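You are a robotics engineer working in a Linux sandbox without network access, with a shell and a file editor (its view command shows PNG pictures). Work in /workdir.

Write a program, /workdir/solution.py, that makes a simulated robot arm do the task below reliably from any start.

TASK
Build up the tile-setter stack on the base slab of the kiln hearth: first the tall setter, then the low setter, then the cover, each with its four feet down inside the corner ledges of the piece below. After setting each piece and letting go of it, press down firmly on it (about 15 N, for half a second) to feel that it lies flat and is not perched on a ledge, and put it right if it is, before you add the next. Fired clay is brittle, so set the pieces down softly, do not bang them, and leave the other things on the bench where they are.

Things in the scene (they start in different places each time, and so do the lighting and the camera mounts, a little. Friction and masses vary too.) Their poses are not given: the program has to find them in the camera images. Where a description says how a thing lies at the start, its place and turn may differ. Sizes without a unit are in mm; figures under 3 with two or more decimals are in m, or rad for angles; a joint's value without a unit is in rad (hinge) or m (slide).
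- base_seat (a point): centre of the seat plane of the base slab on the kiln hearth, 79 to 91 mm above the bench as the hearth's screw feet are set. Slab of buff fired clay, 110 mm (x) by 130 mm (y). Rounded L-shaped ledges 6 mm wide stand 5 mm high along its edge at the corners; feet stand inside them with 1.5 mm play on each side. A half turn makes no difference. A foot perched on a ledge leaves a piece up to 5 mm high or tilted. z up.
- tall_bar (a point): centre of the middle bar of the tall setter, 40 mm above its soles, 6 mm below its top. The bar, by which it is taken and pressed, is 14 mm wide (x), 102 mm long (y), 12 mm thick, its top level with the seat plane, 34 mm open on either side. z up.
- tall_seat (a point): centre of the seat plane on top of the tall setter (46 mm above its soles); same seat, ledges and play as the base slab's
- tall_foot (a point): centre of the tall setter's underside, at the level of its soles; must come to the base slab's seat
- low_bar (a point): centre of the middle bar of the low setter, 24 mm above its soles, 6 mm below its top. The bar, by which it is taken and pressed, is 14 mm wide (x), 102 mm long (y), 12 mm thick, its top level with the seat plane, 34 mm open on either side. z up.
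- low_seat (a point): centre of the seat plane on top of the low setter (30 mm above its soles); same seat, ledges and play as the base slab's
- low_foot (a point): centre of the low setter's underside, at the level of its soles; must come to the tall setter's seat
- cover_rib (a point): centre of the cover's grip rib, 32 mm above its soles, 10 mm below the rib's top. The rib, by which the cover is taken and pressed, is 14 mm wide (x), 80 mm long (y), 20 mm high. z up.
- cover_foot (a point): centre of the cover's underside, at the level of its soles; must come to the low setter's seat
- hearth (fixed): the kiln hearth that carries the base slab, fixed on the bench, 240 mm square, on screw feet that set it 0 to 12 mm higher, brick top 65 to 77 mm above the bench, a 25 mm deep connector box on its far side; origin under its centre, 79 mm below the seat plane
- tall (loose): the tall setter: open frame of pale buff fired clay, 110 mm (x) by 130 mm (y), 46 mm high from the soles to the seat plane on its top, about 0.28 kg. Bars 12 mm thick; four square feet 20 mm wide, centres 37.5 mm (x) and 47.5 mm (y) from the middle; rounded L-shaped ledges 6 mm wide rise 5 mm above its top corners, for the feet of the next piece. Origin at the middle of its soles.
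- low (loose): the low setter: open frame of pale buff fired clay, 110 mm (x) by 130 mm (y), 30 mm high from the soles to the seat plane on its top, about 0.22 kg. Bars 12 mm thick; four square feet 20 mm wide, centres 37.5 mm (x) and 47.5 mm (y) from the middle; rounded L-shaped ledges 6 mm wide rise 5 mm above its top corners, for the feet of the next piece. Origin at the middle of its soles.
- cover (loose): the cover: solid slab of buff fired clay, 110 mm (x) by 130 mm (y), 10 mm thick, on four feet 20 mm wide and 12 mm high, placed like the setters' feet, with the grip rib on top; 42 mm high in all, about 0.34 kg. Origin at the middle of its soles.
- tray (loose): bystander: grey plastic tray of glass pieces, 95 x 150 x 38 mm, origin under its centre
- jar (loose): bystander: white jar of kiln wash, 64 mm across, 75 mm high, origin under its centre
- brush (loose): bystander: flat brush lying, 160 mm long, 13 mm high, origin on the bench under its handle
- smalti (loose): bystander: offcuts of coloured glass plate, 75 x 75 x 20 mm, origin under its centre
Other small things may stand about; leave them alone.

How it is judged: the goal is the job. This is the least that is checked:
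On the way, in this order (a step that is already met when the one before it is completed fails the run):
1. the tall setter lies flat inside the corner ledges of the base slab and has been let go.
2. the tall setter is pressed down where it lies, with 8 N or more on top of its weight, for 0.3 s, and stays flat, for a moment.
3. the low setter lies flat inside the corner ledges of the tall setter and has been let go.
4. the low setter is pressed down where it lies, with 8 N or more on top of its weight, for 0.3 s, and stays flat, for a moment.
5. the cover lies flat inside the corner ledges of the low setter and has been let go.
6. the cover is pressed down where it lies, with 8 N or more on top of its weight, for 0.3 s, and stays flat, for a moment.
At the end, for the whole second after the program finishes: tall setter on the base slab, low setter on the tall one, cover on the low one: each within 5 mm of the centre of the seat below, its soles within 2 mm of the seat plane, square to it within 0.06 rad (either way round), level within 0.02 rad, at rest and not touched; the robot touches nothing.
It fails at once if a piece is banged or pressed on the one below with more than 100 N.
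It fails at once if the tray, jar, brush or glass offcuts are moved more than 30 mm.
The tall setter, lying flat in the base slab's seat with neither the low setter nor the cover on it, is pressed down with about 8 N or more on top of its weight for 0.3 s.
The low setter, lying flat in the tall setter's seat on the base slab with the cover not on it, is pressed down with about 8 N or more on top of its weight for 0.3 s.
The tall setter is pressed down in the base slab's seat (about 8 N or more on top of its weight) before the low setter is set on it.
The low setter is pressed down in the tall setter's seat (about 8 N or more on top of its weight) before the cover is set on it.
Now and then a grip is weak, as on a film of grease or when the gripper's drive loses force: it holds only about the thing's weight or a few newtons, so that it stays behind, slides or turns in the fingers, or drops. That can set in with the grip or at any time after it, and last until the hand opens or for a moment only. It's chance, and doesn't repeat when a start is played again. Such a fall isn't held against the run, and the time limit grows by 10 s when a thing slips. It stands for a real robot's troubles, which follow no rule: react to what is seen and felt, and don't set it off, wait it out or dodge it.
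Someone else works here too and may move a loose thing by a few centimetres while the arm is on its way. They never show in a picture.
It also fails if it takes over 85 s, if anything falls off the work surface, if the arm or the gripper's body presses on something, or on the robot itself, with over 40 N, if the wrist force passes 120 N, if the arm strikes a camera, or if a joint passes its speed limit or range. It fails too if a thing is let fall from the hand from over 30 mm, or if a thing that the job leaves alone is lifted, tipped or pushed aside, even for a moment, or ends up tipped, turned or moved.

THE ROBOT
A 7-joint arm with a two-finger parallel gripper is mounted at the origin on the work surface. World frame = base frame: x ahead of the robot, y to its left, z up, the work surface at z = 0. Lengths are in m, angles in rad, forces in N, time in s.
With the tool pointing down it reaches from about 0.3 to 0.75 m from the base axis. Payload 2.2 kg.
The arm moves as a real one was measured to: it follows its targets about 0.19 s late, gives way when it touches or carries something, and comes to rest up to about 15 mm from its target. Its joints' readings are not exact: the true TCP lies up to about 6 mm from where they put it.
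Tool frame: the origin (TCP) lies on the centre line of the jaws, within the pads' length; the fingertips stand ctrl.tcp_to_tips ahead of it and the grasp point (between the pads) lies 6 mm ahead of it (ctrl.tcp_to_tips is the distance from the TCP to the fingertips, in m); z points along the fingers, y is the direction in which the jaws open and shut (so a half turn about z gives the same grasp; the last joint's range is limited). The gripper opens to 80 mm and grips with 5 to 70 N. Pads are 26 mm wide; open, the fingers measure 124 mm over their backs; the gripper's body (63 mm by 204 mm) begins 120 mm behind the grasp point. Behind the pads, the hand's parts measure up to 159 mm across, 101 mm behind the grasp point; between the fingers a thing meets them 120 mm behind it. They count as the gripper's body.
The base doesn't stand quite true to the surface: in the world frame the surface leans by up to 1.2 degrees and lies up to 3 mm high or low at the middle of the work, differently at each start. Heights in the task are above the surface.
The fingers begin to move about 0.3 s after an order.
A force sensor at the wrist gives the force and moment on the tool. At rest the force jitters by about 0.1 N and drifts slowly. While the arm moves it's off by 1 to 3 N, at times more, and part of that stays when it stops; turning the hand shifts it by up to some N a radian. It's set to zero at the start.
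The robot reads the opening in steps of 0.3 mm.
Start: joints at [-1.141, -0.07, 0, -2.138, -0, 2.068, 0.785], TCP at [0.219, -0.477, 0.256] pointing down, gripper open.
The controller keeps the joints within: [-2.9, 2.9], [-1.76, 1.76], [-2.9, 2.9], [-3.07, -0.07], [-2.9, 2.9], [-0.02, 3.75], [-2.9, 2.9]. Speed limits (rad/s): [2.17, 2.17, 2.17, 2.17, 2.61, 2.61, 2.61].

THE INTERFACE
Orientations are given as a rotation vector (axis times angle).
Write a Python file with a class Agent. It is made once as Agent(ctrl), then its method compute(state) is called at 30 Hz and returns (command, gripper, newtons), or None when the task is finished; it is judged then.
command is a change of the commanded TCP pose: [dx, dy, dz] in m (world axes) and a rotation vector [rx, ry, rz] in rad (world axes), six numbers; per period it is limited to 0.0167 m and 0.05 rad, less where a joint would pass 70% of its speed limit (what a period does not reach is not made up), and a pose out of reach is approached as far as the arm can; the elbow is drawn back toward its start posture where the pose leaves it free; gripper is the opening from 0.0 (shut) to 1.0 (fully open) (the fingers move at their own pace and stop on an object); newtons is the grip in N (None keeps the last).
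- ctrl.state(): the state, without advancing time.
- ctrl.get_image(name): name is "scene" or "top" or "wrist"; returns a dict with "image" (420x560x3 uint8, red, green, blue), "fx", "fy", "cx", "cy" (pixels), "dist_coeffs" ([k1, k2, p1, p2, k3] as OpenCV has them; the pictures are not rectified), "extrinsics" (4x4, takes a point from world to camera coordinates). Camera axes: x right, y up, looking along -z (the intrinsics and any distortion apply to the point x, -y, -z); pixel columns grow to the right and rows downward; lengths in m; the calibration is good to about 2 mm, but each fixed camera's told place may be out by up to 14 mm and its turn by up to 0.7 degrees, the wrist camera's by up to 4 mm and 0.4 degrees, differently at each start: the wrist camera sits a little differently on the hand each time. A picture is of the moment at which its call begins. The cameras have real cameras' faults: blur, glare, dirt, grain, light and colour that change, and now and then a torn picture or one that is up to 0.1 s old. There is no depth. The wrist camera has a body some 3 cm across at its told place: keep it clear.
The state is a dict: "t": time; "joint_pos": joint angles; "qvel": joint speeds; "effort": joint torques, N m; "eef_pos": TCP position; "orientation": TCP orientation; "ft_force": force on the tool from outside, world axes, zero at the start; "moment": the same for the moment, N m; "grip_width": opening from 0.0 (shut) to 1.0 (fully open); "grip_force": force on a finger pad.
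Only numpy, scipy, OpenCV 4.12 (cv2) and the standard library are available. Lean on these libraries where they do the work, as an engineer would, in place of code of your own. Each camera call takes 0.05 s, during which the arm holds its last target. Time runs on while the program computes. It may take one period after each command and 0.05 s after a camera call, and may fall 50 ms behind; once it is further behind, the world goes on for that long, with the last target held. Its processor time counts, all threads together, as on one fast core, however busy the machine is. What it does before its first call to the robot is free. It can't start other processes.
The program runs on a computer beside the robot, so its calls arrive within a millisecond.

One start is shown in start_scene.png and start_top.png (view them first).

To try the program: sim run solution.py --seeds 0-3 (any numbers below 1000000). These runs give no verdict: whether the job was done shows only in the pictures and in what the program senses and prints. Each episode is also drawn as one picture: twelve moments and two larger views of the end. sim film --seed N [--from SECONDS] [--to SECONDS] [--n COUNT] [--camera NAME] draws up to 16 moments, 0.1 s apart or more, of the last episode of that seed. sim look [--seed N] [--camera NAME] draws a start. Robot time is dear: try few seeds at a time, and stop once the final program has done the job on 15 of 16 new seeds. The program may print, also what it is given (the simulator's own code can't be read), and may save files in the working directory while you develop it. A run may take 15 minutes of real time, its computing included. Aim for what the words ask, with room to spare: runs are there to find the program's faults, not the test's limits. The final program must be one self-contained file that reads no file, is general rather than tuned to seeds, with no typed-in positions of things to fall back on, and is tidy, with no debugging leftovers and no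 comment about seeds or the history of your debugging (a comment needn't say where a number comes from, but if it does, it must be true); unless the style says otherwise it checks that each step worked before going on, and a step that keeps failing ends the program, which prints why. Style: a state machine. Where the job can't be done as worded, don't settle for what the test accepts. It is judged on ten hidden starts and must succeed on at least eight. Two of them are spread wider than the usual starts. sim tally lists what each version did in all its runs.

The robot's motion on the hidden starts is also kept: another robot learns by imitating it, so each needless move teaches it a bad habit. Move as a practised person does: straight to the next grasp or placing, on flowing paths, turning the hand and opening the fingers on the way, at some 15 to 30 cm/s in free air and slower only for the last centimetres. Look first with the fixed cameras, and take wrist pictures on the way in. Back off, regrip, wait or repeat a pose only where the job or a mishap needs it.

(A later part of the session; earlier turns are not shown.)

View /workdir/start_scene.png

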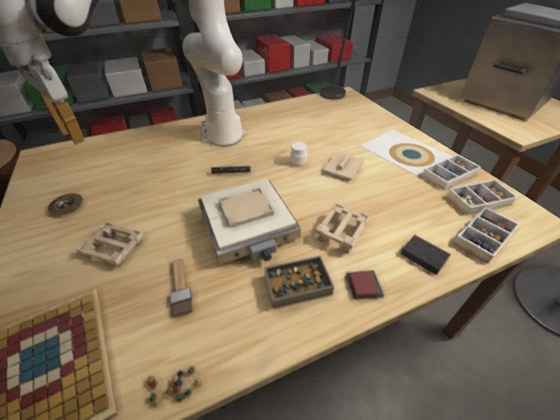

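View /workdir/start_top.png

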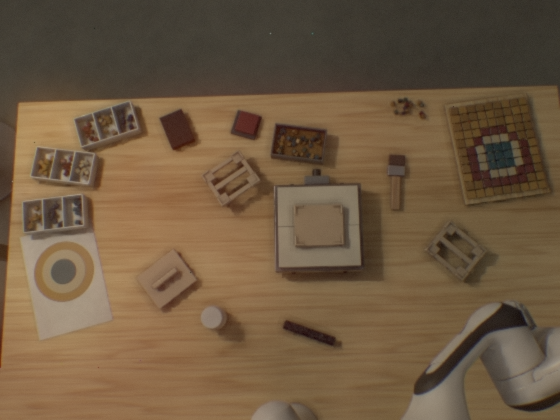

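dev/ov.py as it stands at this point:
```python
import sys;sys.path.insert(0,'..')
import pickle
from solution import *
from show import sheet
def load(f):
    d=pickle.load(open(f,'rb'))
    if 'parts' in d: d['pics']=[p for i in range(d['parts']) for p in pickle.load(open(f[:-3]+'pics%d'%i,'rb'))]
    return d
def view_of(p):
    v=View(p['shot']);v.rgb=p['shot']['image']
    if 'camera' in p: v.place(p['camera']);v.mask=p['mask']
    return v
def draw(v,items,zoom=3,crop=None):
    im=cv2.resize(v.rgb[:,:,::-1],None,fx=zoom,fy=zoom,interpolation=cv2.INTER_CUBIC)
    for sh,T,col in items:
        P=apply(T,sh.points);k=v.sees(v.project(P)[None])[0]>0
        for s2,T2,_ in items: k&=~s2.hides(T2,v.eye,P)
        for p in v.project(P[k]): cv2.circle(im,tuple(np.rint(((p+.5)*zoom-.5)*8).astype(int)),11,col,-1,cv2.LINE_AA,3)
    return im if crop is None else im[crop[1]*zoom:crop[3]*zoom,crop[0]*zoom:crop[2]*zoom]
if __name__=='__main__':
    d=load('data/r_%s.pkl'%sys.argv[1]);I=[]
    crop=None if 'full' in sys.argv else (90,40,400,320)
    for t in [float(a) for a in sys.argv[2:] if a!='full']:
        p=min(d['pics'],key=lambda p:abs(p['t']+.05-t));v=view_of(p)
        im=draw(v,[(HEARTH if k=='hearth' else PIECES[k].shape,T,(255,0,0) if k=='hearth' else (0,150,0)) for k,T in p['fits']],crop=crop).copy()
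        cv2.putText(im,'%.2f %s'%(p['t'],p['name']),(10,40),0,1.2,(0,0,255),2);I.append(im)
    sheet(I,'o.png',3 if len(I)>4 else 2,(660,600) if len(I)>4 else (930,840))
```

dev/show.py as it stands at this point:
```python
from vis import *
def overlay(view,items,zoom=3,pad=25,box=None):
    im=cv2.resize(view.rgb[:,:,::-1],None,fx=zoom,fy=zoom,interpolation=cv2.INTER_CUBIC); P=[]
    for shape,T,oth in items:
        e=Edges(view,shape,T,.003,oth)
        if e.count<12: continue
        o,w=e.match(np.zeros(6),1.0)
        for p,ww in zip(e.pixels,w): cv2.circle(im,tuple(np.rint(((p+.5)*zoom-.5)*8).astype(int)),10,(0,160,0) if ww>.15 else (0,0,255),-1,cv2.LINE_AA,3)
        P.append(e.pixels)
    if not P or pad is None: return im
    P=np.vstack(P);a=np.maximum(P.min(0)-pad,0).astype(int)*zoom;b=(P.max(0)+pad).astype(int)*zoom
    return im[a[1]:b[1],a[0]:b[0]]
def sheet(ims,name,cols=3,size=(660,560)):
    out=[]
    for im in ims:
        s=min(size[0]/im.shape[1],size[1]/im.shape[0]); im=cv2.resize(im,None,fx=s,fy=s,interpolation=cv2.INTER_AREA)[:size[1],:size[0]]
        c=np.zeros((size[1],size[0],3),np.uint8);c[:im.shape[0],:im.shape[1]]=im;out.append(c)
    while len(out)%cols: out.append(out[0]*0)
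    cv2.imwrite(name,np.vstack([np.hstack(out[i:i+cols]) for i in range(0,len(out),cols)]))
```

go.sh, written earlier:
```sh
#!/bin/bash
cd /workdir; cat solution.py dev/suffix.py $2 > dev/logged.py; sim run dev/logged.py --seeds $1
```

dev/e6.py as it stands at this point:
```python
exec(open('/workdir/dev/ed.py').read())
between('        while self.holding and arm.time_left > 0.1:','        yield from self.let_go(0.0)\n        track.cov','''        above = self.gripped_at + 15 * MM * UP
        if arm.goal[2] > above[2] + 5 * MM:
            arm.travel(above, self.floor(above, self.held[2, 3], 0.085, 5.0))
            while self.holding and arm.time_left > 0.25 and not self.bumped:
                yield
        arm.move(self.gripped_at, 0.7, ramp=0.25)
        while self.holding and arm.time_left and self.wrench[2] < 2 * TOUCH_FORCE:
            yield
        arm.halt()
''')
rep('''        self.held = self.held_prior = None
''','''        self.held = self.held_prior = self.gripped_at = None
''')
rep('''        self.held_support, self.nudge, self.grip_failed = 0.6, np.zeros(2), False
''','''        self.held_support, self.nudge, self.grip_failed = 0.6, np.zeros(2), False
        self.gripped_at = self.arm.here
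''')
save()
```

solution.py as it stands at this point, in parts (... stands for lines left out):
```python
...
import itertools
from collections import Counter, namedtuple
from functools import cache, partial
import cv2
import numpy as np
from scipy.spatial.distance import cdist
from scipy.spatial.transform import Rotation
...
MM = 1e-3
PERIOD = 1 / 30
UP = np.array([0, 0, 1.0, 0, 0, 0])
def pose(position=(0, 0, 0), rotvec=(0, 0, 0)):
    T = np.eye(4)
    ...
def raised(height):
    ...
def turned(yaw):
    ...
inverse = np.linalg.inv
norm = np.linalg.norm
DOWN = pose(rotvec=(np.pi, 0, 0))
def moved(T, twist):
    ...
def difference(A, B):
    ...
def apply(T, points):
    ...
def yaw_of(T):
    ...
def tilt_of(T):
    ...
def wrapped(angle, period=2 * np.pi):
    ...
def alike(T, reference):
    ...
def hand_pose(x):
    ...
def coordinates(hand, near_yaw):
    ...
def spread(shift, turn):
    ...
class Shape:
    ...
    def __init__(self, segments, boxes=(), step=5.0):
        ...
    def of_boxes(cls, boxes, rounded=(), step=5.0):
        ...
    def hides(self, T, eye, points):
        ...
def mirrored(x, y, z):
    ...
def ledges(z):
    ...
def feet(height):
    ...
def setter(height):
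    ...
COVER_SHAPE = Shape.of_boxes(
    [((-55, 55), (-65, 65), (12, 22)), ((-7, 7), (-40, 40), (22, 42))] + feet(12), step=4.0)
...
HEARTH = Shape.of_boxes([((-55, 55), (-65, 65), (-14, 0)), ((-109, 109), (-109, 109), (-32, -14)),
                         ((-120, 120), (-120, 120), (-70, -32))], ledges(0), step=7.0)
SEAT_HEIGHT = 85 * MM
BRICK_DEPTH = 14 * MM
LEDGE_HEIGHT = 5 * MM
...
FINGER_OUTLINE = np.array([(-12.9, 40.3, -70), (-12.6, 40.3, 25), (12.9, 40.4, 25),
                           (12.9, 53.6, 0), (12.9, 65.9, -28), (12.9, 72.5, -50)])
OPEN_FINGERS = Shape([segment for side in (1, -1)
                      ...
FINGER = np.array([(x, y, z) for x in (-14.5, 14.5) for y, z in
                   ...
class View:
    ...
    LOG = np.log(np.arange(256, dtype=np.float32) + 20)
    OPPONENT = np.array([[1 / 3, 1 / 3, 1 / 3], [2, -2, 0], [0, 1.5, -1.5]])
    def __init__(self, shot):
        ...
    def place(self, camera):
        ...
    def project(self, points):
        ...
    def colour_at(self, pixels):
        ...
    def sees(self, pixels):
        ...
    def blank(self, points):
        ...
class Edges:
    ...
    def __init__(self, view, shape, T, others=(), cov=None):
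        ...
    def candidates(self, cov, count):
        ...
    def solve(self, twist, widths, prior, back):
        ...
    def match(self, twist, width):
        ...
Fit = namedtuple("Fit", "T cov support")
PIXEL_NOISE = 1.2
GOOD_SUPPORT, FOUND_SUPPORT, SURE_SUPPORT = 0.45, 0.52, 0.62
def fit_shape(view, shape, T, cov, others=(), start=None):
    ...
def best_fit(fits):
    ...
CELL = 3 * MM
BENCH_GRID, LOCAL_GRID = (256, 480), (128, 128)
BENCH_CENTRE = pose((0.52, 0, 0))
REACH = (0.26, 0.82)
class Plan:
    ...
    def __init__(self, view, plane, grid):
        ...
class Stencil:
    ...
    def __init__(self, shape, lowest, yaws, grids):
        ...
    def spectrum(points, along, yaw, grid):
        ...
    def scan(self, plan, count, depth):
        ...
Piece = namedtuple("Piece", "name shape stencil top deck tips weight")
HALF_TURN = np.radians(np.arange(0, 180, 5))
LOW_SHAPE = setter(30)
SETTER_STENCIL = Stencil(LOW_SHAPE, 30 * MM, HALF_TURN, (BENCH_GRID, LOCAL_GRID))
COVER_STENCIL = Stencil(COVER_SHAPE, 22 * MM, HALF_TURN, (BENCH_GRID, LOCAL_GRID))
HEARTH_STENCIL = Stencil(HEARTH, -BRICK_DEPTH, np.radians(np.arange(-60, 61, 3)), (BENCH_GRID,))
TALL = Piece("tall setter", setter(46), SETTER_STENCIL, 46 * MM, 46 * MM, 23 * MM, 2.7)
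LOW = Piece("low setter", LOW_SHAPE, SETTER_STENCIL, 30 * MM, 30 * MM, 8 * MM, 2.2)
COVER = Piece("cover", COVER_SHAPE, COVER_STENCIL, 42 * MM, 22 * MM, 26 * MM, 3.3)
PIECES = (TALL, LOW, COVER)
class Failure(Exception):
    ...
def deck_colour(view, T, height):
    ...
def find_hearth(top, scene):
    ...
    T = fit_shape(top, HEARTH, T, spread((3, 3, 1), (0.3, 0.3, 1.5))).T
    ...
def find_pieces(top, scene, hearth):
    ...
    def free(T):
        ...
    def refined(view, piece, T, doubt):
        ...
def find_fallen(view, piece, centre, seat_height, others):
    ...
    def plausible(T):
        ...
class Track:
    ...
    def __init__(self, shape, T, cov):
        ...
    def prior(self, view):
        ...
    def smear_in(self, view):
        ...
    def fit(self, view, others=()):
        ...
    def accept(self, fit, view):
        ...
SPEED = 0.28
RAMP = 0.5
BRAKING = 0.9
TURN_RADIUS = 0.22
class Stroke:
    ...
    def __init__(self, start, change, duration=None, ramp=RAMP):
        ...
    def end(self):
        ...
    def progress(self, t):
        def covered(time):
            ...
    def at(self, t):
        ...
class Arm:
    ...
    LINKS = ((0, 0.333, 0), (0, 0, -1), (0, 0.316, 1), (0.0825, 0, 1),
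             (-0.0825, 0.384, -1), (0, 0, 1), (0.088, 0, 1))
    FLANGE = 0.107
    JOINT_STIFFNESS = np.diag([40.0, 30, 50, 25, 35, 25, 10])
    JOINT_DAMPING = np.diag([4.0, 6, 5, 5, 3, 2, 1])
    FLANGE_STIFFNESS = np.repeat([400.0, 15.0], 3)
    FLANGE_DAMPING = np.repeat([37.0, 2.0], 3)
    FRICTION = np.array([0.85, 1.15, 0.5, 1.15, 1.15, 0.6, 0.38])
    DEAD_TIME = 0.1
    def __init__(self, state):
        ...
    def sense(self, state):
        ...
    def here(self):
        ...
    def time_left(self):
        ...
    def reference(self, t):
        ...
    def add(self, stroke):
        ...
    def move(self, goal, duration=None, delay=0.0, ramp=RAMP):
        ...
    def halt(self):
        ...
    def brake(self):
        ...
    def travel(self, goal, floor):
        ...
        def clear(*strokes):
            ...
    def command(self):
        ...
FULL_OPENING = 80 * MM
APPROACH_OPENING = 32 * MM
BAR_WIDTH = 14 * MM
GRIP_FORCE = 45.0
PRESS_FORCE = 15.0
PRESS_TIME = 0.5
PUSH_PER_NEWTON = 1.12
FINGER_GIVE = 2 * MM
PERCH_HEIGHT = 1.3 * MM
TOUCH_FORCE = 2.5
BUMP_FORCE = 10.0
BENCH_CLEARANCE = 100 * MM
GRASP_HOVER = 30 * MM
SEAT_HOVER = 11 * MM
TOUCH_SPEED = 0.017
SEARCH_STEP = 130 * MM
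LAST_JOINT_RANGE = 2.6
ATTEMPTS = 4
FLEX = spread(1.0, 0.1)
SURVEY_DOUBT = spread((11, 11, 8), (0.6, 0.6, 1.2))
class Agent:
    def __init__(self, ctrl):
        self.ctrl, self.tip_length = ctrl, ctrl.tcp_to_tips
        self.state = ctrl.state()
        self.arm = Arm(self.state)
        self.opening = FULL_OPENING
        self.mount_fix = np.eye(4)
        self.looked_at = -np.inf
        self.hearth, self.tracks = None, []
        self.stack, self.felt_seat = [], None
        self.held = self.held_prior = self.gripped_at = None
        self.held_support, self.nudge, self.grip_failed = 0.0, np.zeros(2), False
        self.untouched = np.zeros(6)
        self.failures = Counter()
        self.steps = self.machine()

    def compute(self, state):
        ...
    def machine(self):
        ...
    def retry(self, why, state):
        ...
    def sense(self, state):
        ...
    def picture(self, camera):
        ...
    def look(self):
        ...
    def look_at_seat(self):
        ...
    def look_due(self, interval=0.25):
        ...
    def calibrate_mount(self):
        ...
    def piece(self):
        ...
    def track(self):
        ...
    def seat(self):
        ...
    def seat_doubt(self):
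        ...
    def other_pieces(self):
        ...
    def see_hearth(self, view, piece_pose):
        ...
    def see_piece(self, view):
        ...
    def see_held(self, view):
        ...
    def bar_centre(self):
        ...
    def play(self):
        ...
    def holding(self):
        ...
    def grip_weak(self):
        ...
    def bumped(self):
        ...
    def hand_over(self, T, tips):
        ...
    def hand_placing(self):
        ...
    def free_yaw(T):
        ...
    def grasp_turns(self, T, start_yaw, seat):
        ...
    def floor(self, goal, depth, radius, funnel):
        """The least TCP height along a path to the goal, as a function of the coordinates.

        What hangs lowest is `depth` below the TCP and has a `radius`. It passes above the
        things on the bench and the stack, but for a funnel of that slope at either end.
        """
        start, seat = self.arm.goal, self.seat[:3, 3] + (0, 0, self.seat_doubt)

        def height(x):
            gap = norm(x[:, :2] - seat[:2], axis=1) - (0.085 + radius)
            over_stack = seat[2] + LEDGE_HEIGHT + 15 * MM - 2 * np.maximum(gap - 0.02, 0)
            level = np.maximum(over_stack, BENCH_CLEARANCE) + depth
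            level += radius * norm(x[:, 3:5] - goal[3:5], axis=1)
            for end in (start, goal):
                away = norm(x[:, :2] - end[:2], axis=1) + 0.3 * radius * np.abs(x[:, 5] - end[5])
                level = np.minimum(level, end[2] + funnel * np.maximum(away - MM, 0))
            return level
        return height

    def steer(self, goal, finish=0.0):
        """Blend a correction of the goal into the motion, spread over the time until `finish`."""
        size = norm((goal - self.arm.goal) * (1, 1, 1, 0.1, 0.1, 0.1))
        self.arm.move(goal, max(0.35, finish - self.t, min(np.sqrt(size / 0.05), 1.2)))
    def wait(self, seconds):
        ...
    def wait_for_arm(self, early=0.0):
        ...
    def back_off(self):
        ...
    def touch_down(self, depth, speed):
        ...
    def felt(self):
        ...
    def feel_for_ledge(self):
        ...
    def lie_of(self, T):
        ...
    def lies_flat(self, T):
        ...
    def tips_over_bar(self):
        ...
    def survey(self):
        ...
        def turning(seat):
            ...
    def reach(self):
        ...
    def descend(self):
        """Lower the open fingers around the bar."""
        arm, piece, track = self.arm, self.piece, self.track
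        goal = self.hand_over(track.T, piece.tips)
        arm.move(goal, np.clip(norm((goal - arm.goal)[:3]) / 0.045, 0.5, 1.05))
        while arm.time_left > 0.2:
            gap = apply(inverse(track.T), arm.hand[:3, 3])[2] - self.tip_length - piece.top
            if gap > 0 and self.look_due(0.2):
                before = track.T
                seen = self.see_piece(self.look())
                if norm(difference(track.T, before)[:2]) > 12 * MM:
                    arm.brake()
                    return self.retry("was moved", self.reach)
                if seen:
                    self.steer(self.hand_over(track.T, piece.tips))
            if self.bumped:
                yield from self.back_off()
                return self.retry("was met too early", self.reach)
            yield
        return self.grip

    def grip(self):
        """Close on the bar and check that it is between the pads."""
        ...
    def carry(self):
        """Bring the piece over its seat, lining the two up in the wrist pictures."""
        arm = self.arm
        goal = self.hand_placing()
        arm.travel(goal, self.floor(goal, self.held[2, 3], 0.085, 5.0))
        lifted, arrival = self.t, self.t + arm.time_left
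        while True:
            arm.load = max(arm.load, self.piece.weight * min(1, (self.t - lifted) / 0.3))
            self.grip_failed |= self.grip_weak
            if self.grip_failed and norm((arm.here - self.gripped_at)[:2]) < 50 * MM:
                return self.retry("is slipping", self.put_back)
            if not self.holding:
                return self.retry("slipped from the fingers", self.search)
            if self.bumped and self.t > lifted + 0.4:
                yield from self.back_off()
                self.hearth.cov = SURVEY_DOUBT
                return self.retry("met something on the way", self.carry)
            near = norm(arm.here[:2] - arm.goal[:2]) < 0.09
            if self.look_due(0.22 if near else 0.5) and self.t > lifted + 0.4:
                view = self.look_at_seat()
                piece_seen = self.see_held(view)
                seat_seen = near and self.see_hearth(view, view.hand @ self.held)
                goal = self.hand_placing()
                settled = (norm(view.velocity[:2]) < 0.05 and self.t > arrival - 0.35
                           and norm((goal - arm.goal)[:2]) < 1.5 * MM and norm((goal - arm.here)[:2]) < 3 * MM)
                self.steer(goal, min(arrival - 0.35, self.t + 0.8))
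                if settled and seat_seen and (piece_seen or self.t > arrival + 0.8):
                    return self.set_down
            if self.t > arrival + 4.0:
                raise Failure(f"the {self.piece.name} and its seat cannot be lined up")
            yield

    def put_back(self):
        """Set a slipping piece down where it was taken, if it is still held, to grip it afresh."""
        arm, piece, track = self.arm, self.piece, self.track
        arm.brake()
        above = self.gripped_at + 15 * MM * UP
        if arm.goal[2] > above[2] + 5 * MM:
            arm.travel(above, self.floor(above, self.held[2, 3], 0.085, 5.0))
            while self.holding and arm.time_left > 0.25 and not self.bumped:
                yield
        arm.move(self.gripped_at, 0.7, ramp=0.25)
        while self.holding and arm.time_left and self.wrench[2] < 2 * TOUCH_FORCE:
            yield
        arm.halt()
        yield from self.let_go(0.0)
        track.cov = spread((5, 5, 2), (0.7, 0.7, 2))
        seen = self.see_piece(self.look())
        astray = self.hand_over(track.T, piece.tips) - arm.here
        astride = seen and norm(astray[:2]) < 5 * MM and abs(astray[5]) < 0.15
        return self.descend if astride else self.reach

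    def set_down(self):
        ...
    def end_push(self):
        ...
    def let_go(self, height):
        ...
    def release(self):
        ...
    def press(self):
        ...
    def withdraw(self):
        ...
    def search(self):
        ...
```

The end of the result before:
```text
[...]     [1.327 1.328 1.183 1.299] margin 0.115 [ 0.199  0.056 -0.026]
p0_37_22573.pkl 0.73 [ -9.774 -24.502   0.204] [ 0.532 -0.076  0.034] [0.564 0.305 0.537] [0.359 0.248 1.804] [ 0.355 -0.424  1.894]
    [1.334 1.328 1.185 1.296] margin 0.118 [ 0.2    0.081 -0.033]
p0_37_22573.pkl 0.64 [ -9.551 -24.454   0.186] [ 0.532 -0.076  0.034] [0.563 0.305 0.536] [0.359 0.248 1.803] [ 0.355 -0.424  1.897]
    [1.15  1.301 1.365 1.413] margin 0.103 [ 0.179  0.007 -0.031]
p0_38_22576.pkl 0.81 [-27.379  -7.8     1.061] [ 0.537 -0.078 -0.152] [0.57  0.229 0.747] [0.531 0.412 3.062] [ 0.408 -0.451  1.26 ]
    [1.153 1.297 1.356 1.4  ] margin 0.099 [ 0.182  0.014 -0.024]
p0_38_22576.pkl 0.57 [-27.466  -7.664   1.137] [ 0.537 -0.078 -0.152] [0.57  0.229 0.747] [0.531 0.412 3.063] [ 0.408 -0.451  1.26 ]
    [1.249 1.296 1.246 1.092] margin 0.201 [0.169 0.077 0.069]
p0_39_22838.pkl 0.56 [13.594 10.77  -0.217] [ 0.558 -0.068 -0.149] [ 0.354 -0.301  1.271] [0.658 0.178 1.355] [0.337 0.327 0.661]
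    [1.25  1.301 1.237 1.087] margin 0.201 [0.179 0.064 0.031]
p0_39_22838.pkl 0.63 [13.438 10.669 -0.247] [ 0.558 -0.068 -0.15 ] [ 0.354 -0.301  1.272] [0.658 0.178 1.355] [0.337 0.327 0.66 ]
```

```bash
cd /workdir/dev; cat > k2.py <<'EOF'
import sys;sys.path.insert(0,'..')
from solution import *
import pickle,glob
from ov import draw
from show import sheet
I=[]
for n in sys.argv[1:]:
    d=pickle.load(open(glob.glob('data/p0_%s_*'%n)[0],'rb'))
    top,scene=View(d['im'][0][1]),View(d['im'][1][1]);top.rgb=d['im'][0][1]['image'];scene.rgb=d['im'][1][1]['image']
    h=find_hearth(top,scene);P=find_pieces(top,scene,h)
    for v in (top,scene):
        im=cv2.resize(v.rgb[:,:,::-1],None,fx=3,fy=3,interpolation=cv2.INTER_CUBIC)
        for nm,T in zip(['H','T','L','C'],[h]+P):
            p=v.project(T[:3,3])*3;cv2.putText(im,nm,(int(p[0])-10,int(p[1])+90),0,1.5,(0,0,255),3)
        I.append(im[200:1100,150:1600])
sheet(I,'o.png',2,(900,560))
EOF
python3 k2.py 33 21 36
```

View /workdir/dev/o.png

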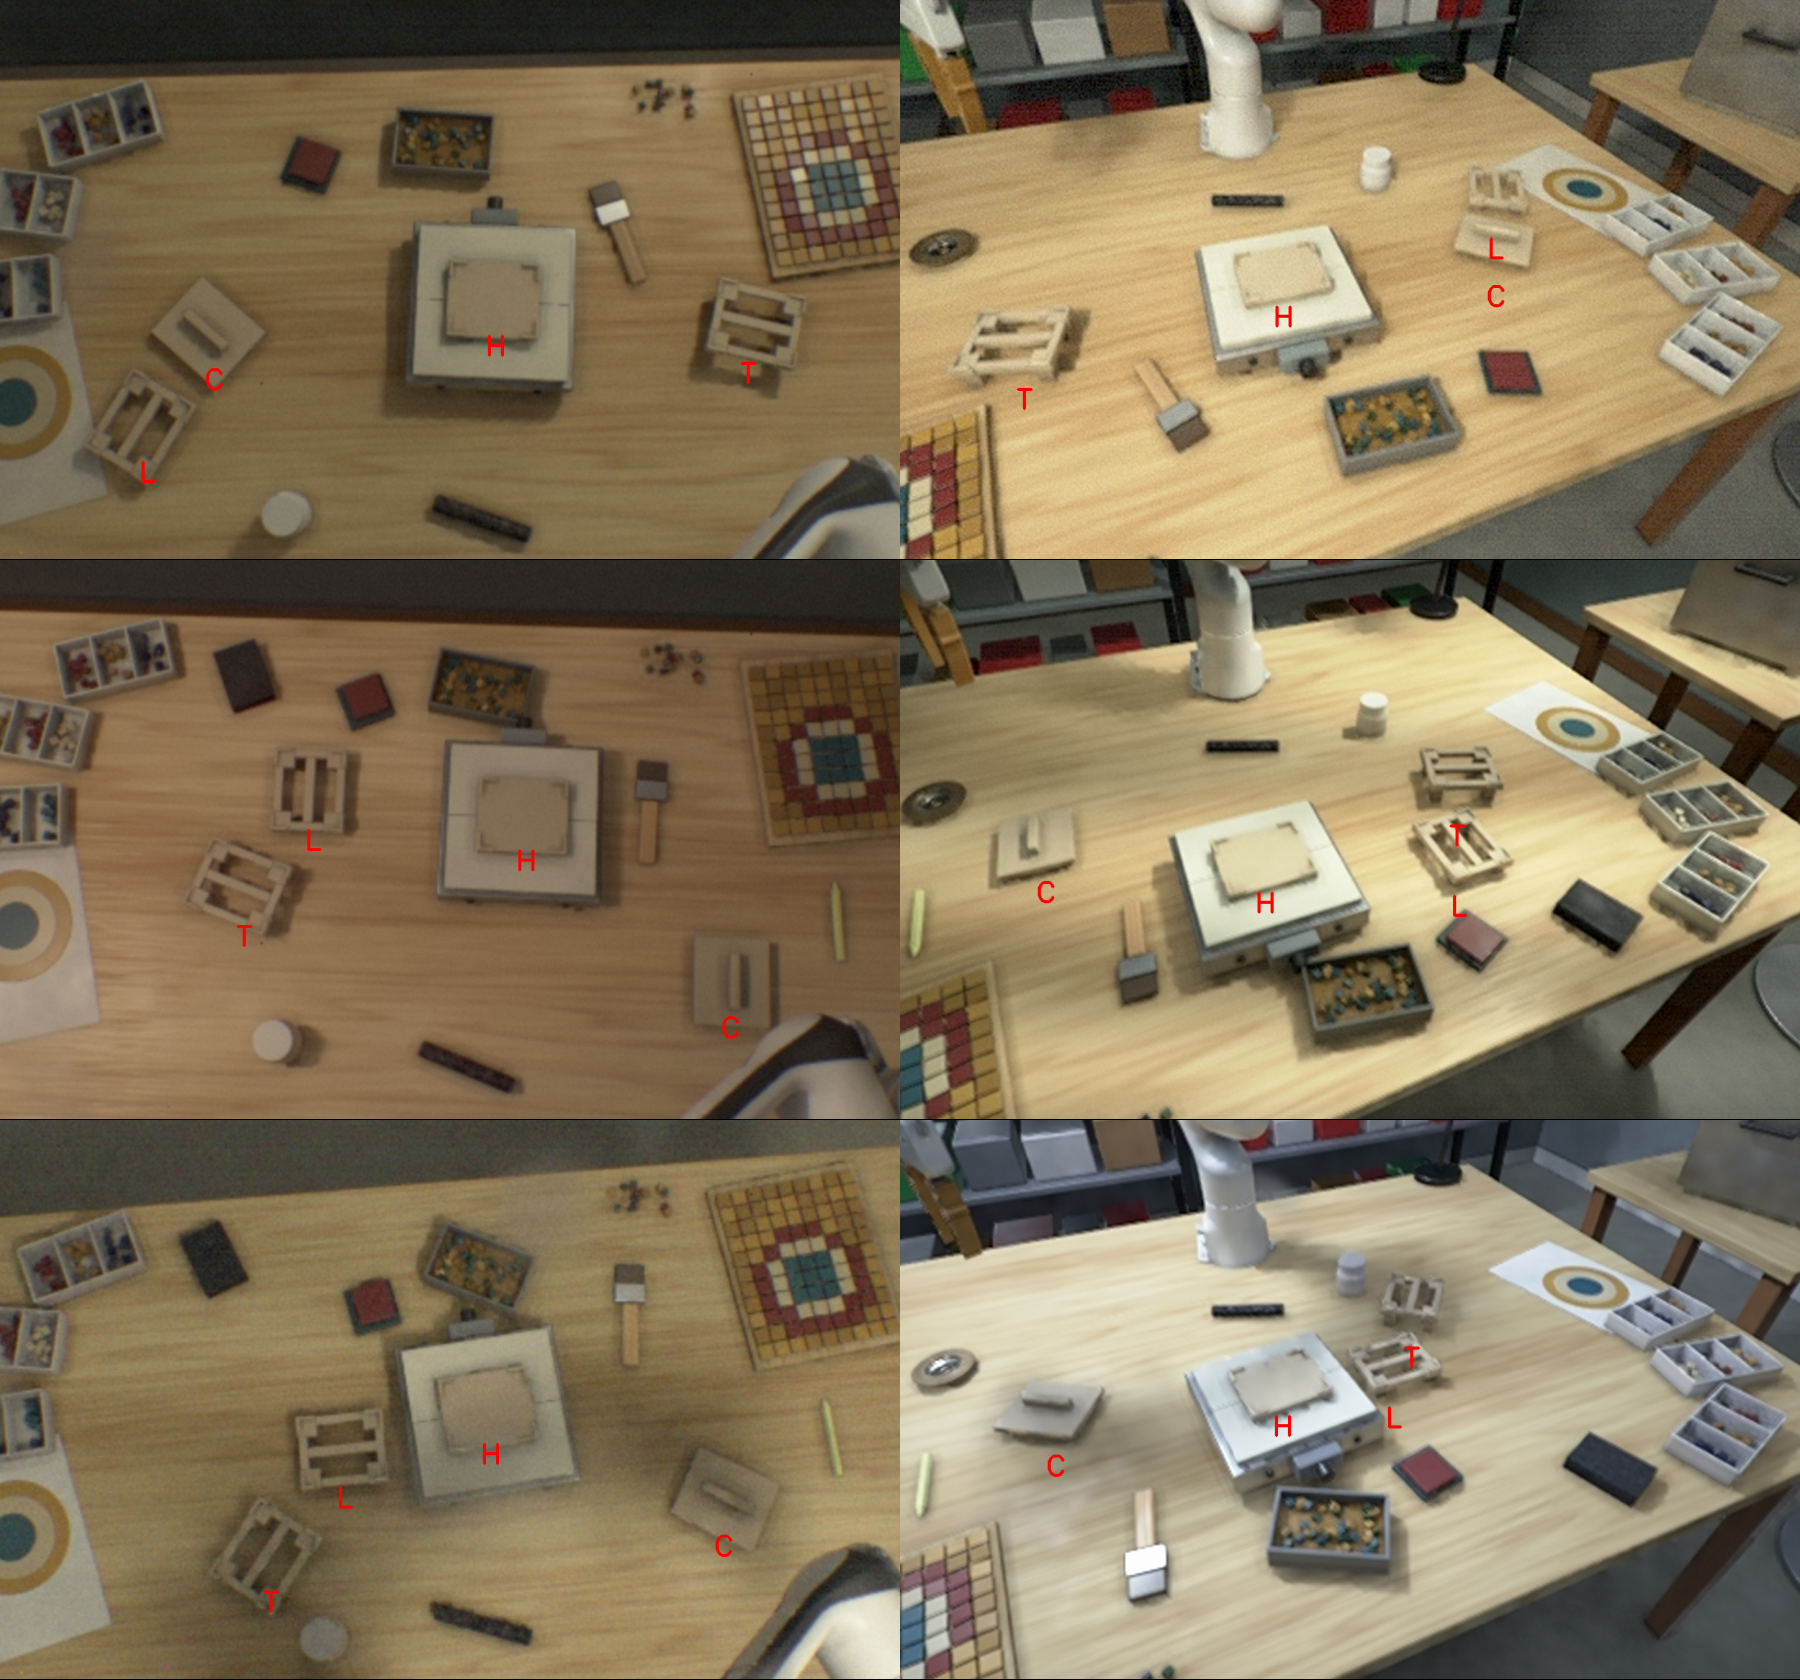

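```bash
cd /workdir/dev; cat > id.py <<'EOF'
import sys;sys.path.insert(0,'..')
from solution import *
from ov import load,view_of
import glob
np.set_printoptions(precision=3,suppress=True,linewidth=200)
first=True
for f in sorted(glob.glob('data/r_*.pkl')):
    try: d=load(f)
    except Exception: continue
    out={0:[],1:[]}
    for p in d['pics']:
        if p['name'] in('reach','descend') and p['fits'] and p['fits'][0][0] in (0,1) and 'camera' in p:
            k,T=p['fits'][0]
            if T[2,3]>0.03: continue
            v=view_of(p)
            if first: print('cam in tool',(inverse(pose(p['st']['eef_pos'],p['st']['orientation']))@v.camera)[:3,3]); first=False
            c=spread(0.5,0.2)
            a=fit_shape(v,PIECES[k].shape,T,c,start=T).support
            T2=T@raised(PIECES[k].top-PIECES[1-k].top)
            b=fit_shape(v,PIECES[1-k].shape,T2,c,start=T2).support
            out[k].append(a-b)
    print(f[7:-4].ljust(6),'tall',np.array(out[0][:6]),'low',np.array(out[1][:6]))
EOF
OMP_NUM_THREADS=1 python3 id.py
```

```text
cam in tool [ 0.072  0.022 -0.159]
12478  tall [0.021 0.005 0.017 0.009 0.007 0.004] low [0.024 0.03  0.004 0.02  0.018]
21851  tall [0.004 0.005 0.006 0.012 0.014] low [0.053 0.022 0.017 0.012 0.007]
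33458  tall [0.002 0.011 0.017 0.011 0.015 0.011] low [ 0.048  0.001 -0.     0.008  0.009]
34428  tall [0.019 0.021 0.031 0.021 0.019] low [0.019 0.015 0.002 0.024 0.017]
37168  tall [0.014 0.005 0.017 0.017 0.012] low [0.023 0.009 0.025 0.017 0.014]
40546  tall [0.001 0.013 0.008 0.007 0.012 0.014] low [-0.005  0.007  0.008  0.018  0.015]
52347  tall [0.006 0.014 0.008 0.016 0.021 0.008] low [0.016 0.011 0.023 0.012]
54379  tall [-0.021  0.013  0.006  0.011  0.017] low [0.09  0.018 0.003 0.012 0.026 0.02 ]
60033  tall [-0.023 -0.006  0.002  0.006  0.006] low [0.018 0.004 0.004 0.023 0.02 ]
658    tall [0.014 0.008 0.017 0.014 0.011] low [0.054 0.016 0.022 0.028 0.018]
67677  tall [ 0.012  0.011 -0.001  0.01   0.007] low [0.021 0.005 0.008 0.022 0.015]
70744  tall [-0.     0.026  0.008  0.007  0.005] low [ 0.003  0.005  0.012  0.016 -0.   ]
73644  tall [0.019 0.016 0.021 0.021 0.016] low [0.055 0.011 0.022 0.018 0.012]
80296  tall [-0.002  0.007  0.012  0.006  0.008  0.009] low [0.035 0.036 0.017 0.023]
82417  tall [-0.004  0.004  0.002  0.001  0.002] low []
91198  tall [-0.032 -0.007  0.008  0.013  0.009] low [0.034 0.026 0.009 0.016 0.017 0.016]
96612  tall [0.016 0.019 0.009 0.016 0.013] low []
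```

```bash
cd /workdir/dev; cat > id2.py <<'EOF'
import sys;sys.path.insert(0,'..')
from solution import *
from ov import load
import glob
np.set_printoptions(precision=1,suppress=True,linewidth=200)
for f in sorted(glob.glob('data/r_*.pkl')):
    try: d=load(f)
    except Exception: continue
    out={0:[],1:[],2:[]}
    for p in d['pics']:
        if p['name'] in('reach','descend') and p['fits'] and 'camera' in p:
            k,T=p['fits'][0]
            if T[2,3]>0.03: continue
            zc=-apply(inverse(T),np.array([0.52,-0.0,0]))[2]
            out[k].append((T[2,3]*1e3,zc*1e3))
    print(f[7:-4].ljust(6),*[(np.array(out[k])[:5].T.tolist() and ' z'+str(np.array(out[k])[:5,0])+' c'+str(np.array(out[k])[:5,1])) if out[k] else '' for k in (0,1)])
EOF
OMP_NUM_THREADS=1 python3 id2.py
```

```text
12478   z[2.1 2.9 3.2 3.3 3.4] c[-0.4 -0.1  0.1  0.6  0.8]  z[6.7 8.1 7.3 7.3 7.4] c[6.1 7.6 7.4 7.5 7.8]
21851   z[5.3 5.8 6.8 7.5 7.5] c[4.3 3.4 1.7 1.5 1.1]  z[0.2 1.8 2.2 3.4 3.1] c[0.4 2.4 3.3 4.5 4.1]
33458   z[-0.1  0.4  3.2  3.6  4. ] c[-0.2  0.2  1.2  1.4  1.5]  z[2.5 1.6 2.1 2.8 2.8] c[2.  0.6 0.8 1.8 1.8]
34428   z[7.  7.6 8.2 7.5 7.1] c[2.7 2.1 2.8 2.4 2. ]  z[1.1 0.6 1.4 1.6 1.6] c[1.4 0.1 1.4 2.2 2.6]
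37168   z[6.1 6.  6.9 7.4 7.7] c[6.6 6.7 7.3 7.5 7.4]  z[6.8 6.9 7.  6.2 6.1] c[6.5 6.1 5.2 4.  3.7]
40546   z[7.2 6.6 7.  7.1 7.3] c[5.4 4.8 5.3 4.8 4. ]  z[-6.4 -4.4 -5.4 -5.1 -5. ] c[-5.3 -3.  -5.6 -5.5 -5.5]
52347   z[7.8 8.3 8.9 9.7 9.7] c[7.1 7.  7.2 7.8 7.3]  z[3.6 4.7 4.7 5.4] c[5.1 6.2 6.2 6.8]
54379   z[12.3 10.7 11.4 11.6 11.8] c[11.   8.8  8.1  7.3  6.7]  z[7.6 8.1 8.1 7.9 8.4] c[6.8 7.  6.4 6.1 6.4]
60033   z[2.4 2.9 3.7 3.6 3.8] c[2.1 2.9 4.3 4.4 4.6]  z[2.8 2.6 3.9 5.  4.6] c[4.3 5.6 7.7 8.8 8.5]
658     z[6.4 8.  8.9 9.1 9.2] c[4.9 6.4 7.9 8.  7.9]  z[2.5 2.5 2.7 2.6 2.5] c[1.6 1.9 1.1 0.6 0. ]
67677   z[4.4 5.  6.6 6.9 7. ] c[4.8 5.  6.4 6.9 7.1]  z[3.5 3.7 4.9 5.1 5.7] c[4.7 4.7 5.9 6.3 7. ]
70744   z[8.8 8.4 8.2 8.4 8.6] c[8.8 7.2 7.1 6.9 6.8]  z[4.4 4.6 5.2 6.  6.1] c[4.8 5.1 5.9 7.  6.6]
73644   z[5.2 6.5 6.6 7.1 7.4] c[3.1 4.5 5.5 6.1 6.5]  z[1.1 1.2 2.4 3.2 2.6] c[0.2 0.8 2.6 4.8 4.4]
80296   z[0.2 0.2 1.1 1.6 1.9] c[0.2 0.2 0.9 1.1 1.4]  z[ 1.  -0.2 -4.7  1.7] c[-0.1  0.2 -3.6  1.6]
82417   z[-5.2 -2.4 -1.6 -1.8 -1.6] c[-4.6 -1.5 -0.2 -0.4 -0.2] 
91198   z[4.7 3.7 4.7 4.9 5. ] c[2.1 0.7 2.2 2.5 2.3]  z[-1.4 -1.4 -0.8 -0.6 -0.5] c[-0.6  0.2  1.9  2.   1.9]
96612   z[6.3 6.5 7.1 7.3 7.5] c[5.2 5.7 6.6 6.2 6.1]
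```

```bash
cd /workdir && cat > dev/e9.py <<'EOF'
exec(open('/workdir/dev/ed.py').read())
rep('''            yield
        return self.grip

''','''            yield
        bench = -apply(inverse(track.T), BENCH_CENTRE[:3, 3])[2]
        if self.gripped_at is None and bench < self.lowest_bench:
            self.lowest_bench = bench
            return self.swap_setters
        return self.grip

    def swap_setters(self):
        """What was taken for the tall setter stands too low for it: go for the other one."""
        print(f"{self.t:.1f} s: this is the low setter; going for the other one.")
        taken, other = (track.T for track in self.tracks[:2])
        self.tracks[:2] = (Track(TALL.shape, other @ raised(LOW.top - TALL.top) @ raised(TALL.top - LOW.top), SURVEY_DOUBT),
                           Track(LOW.shape, taken @ raised(TALL.top - LOW.top), SURVEY_DOUBT))
        yield from self.back_off()
        return self.reach

'''.replace("other @ raised(LOW.top - TALL.top) @ raised(TALL.top - LOW.top)","other"))
rep('''        self.hearth, self.tracks = None, []
''','''        self.hearth, self.tracks = None, []
        self.lowest_bench = (LOW.top - TALL.top) / 2
''')
rep("self.floor(goal, self.held[2, 3], 0.085, 5.0)","self.carrying_floor(goal)")
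rep("self.floor(above, self.held[2, 3], 0.085, 5.0)","self.carrying_floor(above)")
rep('''        return height

''','''        return height

    def carrying_floor(self, goal):
        return self.floor(goal, self.held[2, 3], 0.085, 8.0)

''')
save()
EOF
python3 dev/e9.py
cat > dev/x_swap.py <<'EOF'

# the survey confuses the setters; the low setter is gripped askew without the program knowing
_fp = find_pieces
def find_pieces(*a):
    p = _fp(*a); return [p[1], p[0], p[2]]
_A2 = Agent
class Agent(_A2):
    def hand_over(s, T, tips):
        if s.name == 'descend' and len(s.stack) >= 1:
            bar = raised(s.piece.top - 6 * MM)
            T = T @ bar @ pose((0, 3 * MM, 5 * MM), (np.radians(10), 0, 0)) @ inverse(bar)
        return super().hand_over(T, tips)
    def grip(s):
        r = yield from super().grip()
        if len(s.stack) >= 1 and r == s.carry:
            s.held = inverse(raised(s.piece.tips + s.tip_length) @ turned(np.pi / 2) @ DOWN); s.held_prior = s.held, s.held_prior[1]
        return r
EOF
dev/go.sh 17 dev/x_swap.py
```

```text
seed 17: ran (36.48 s, 0.25 s of it while the program computed)
  peaks (forces smoothed over 0.04 s; joint_speed as a share of its limit): {'wrist_N': 16.3, 'joint_speed': 0.56}
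  printed:
    2.3 s: this is the low setter; going for the other one.
    14.9 s: the tall setter is pressed and lies flat.
    24.7 s: the low setter is pressed and lies flat.
    34.4 s: the cover is pressed and lies flat.
    log 13893
seed 17 drawn, picture: /workdir/pics/film_67_17.png
1 run
```

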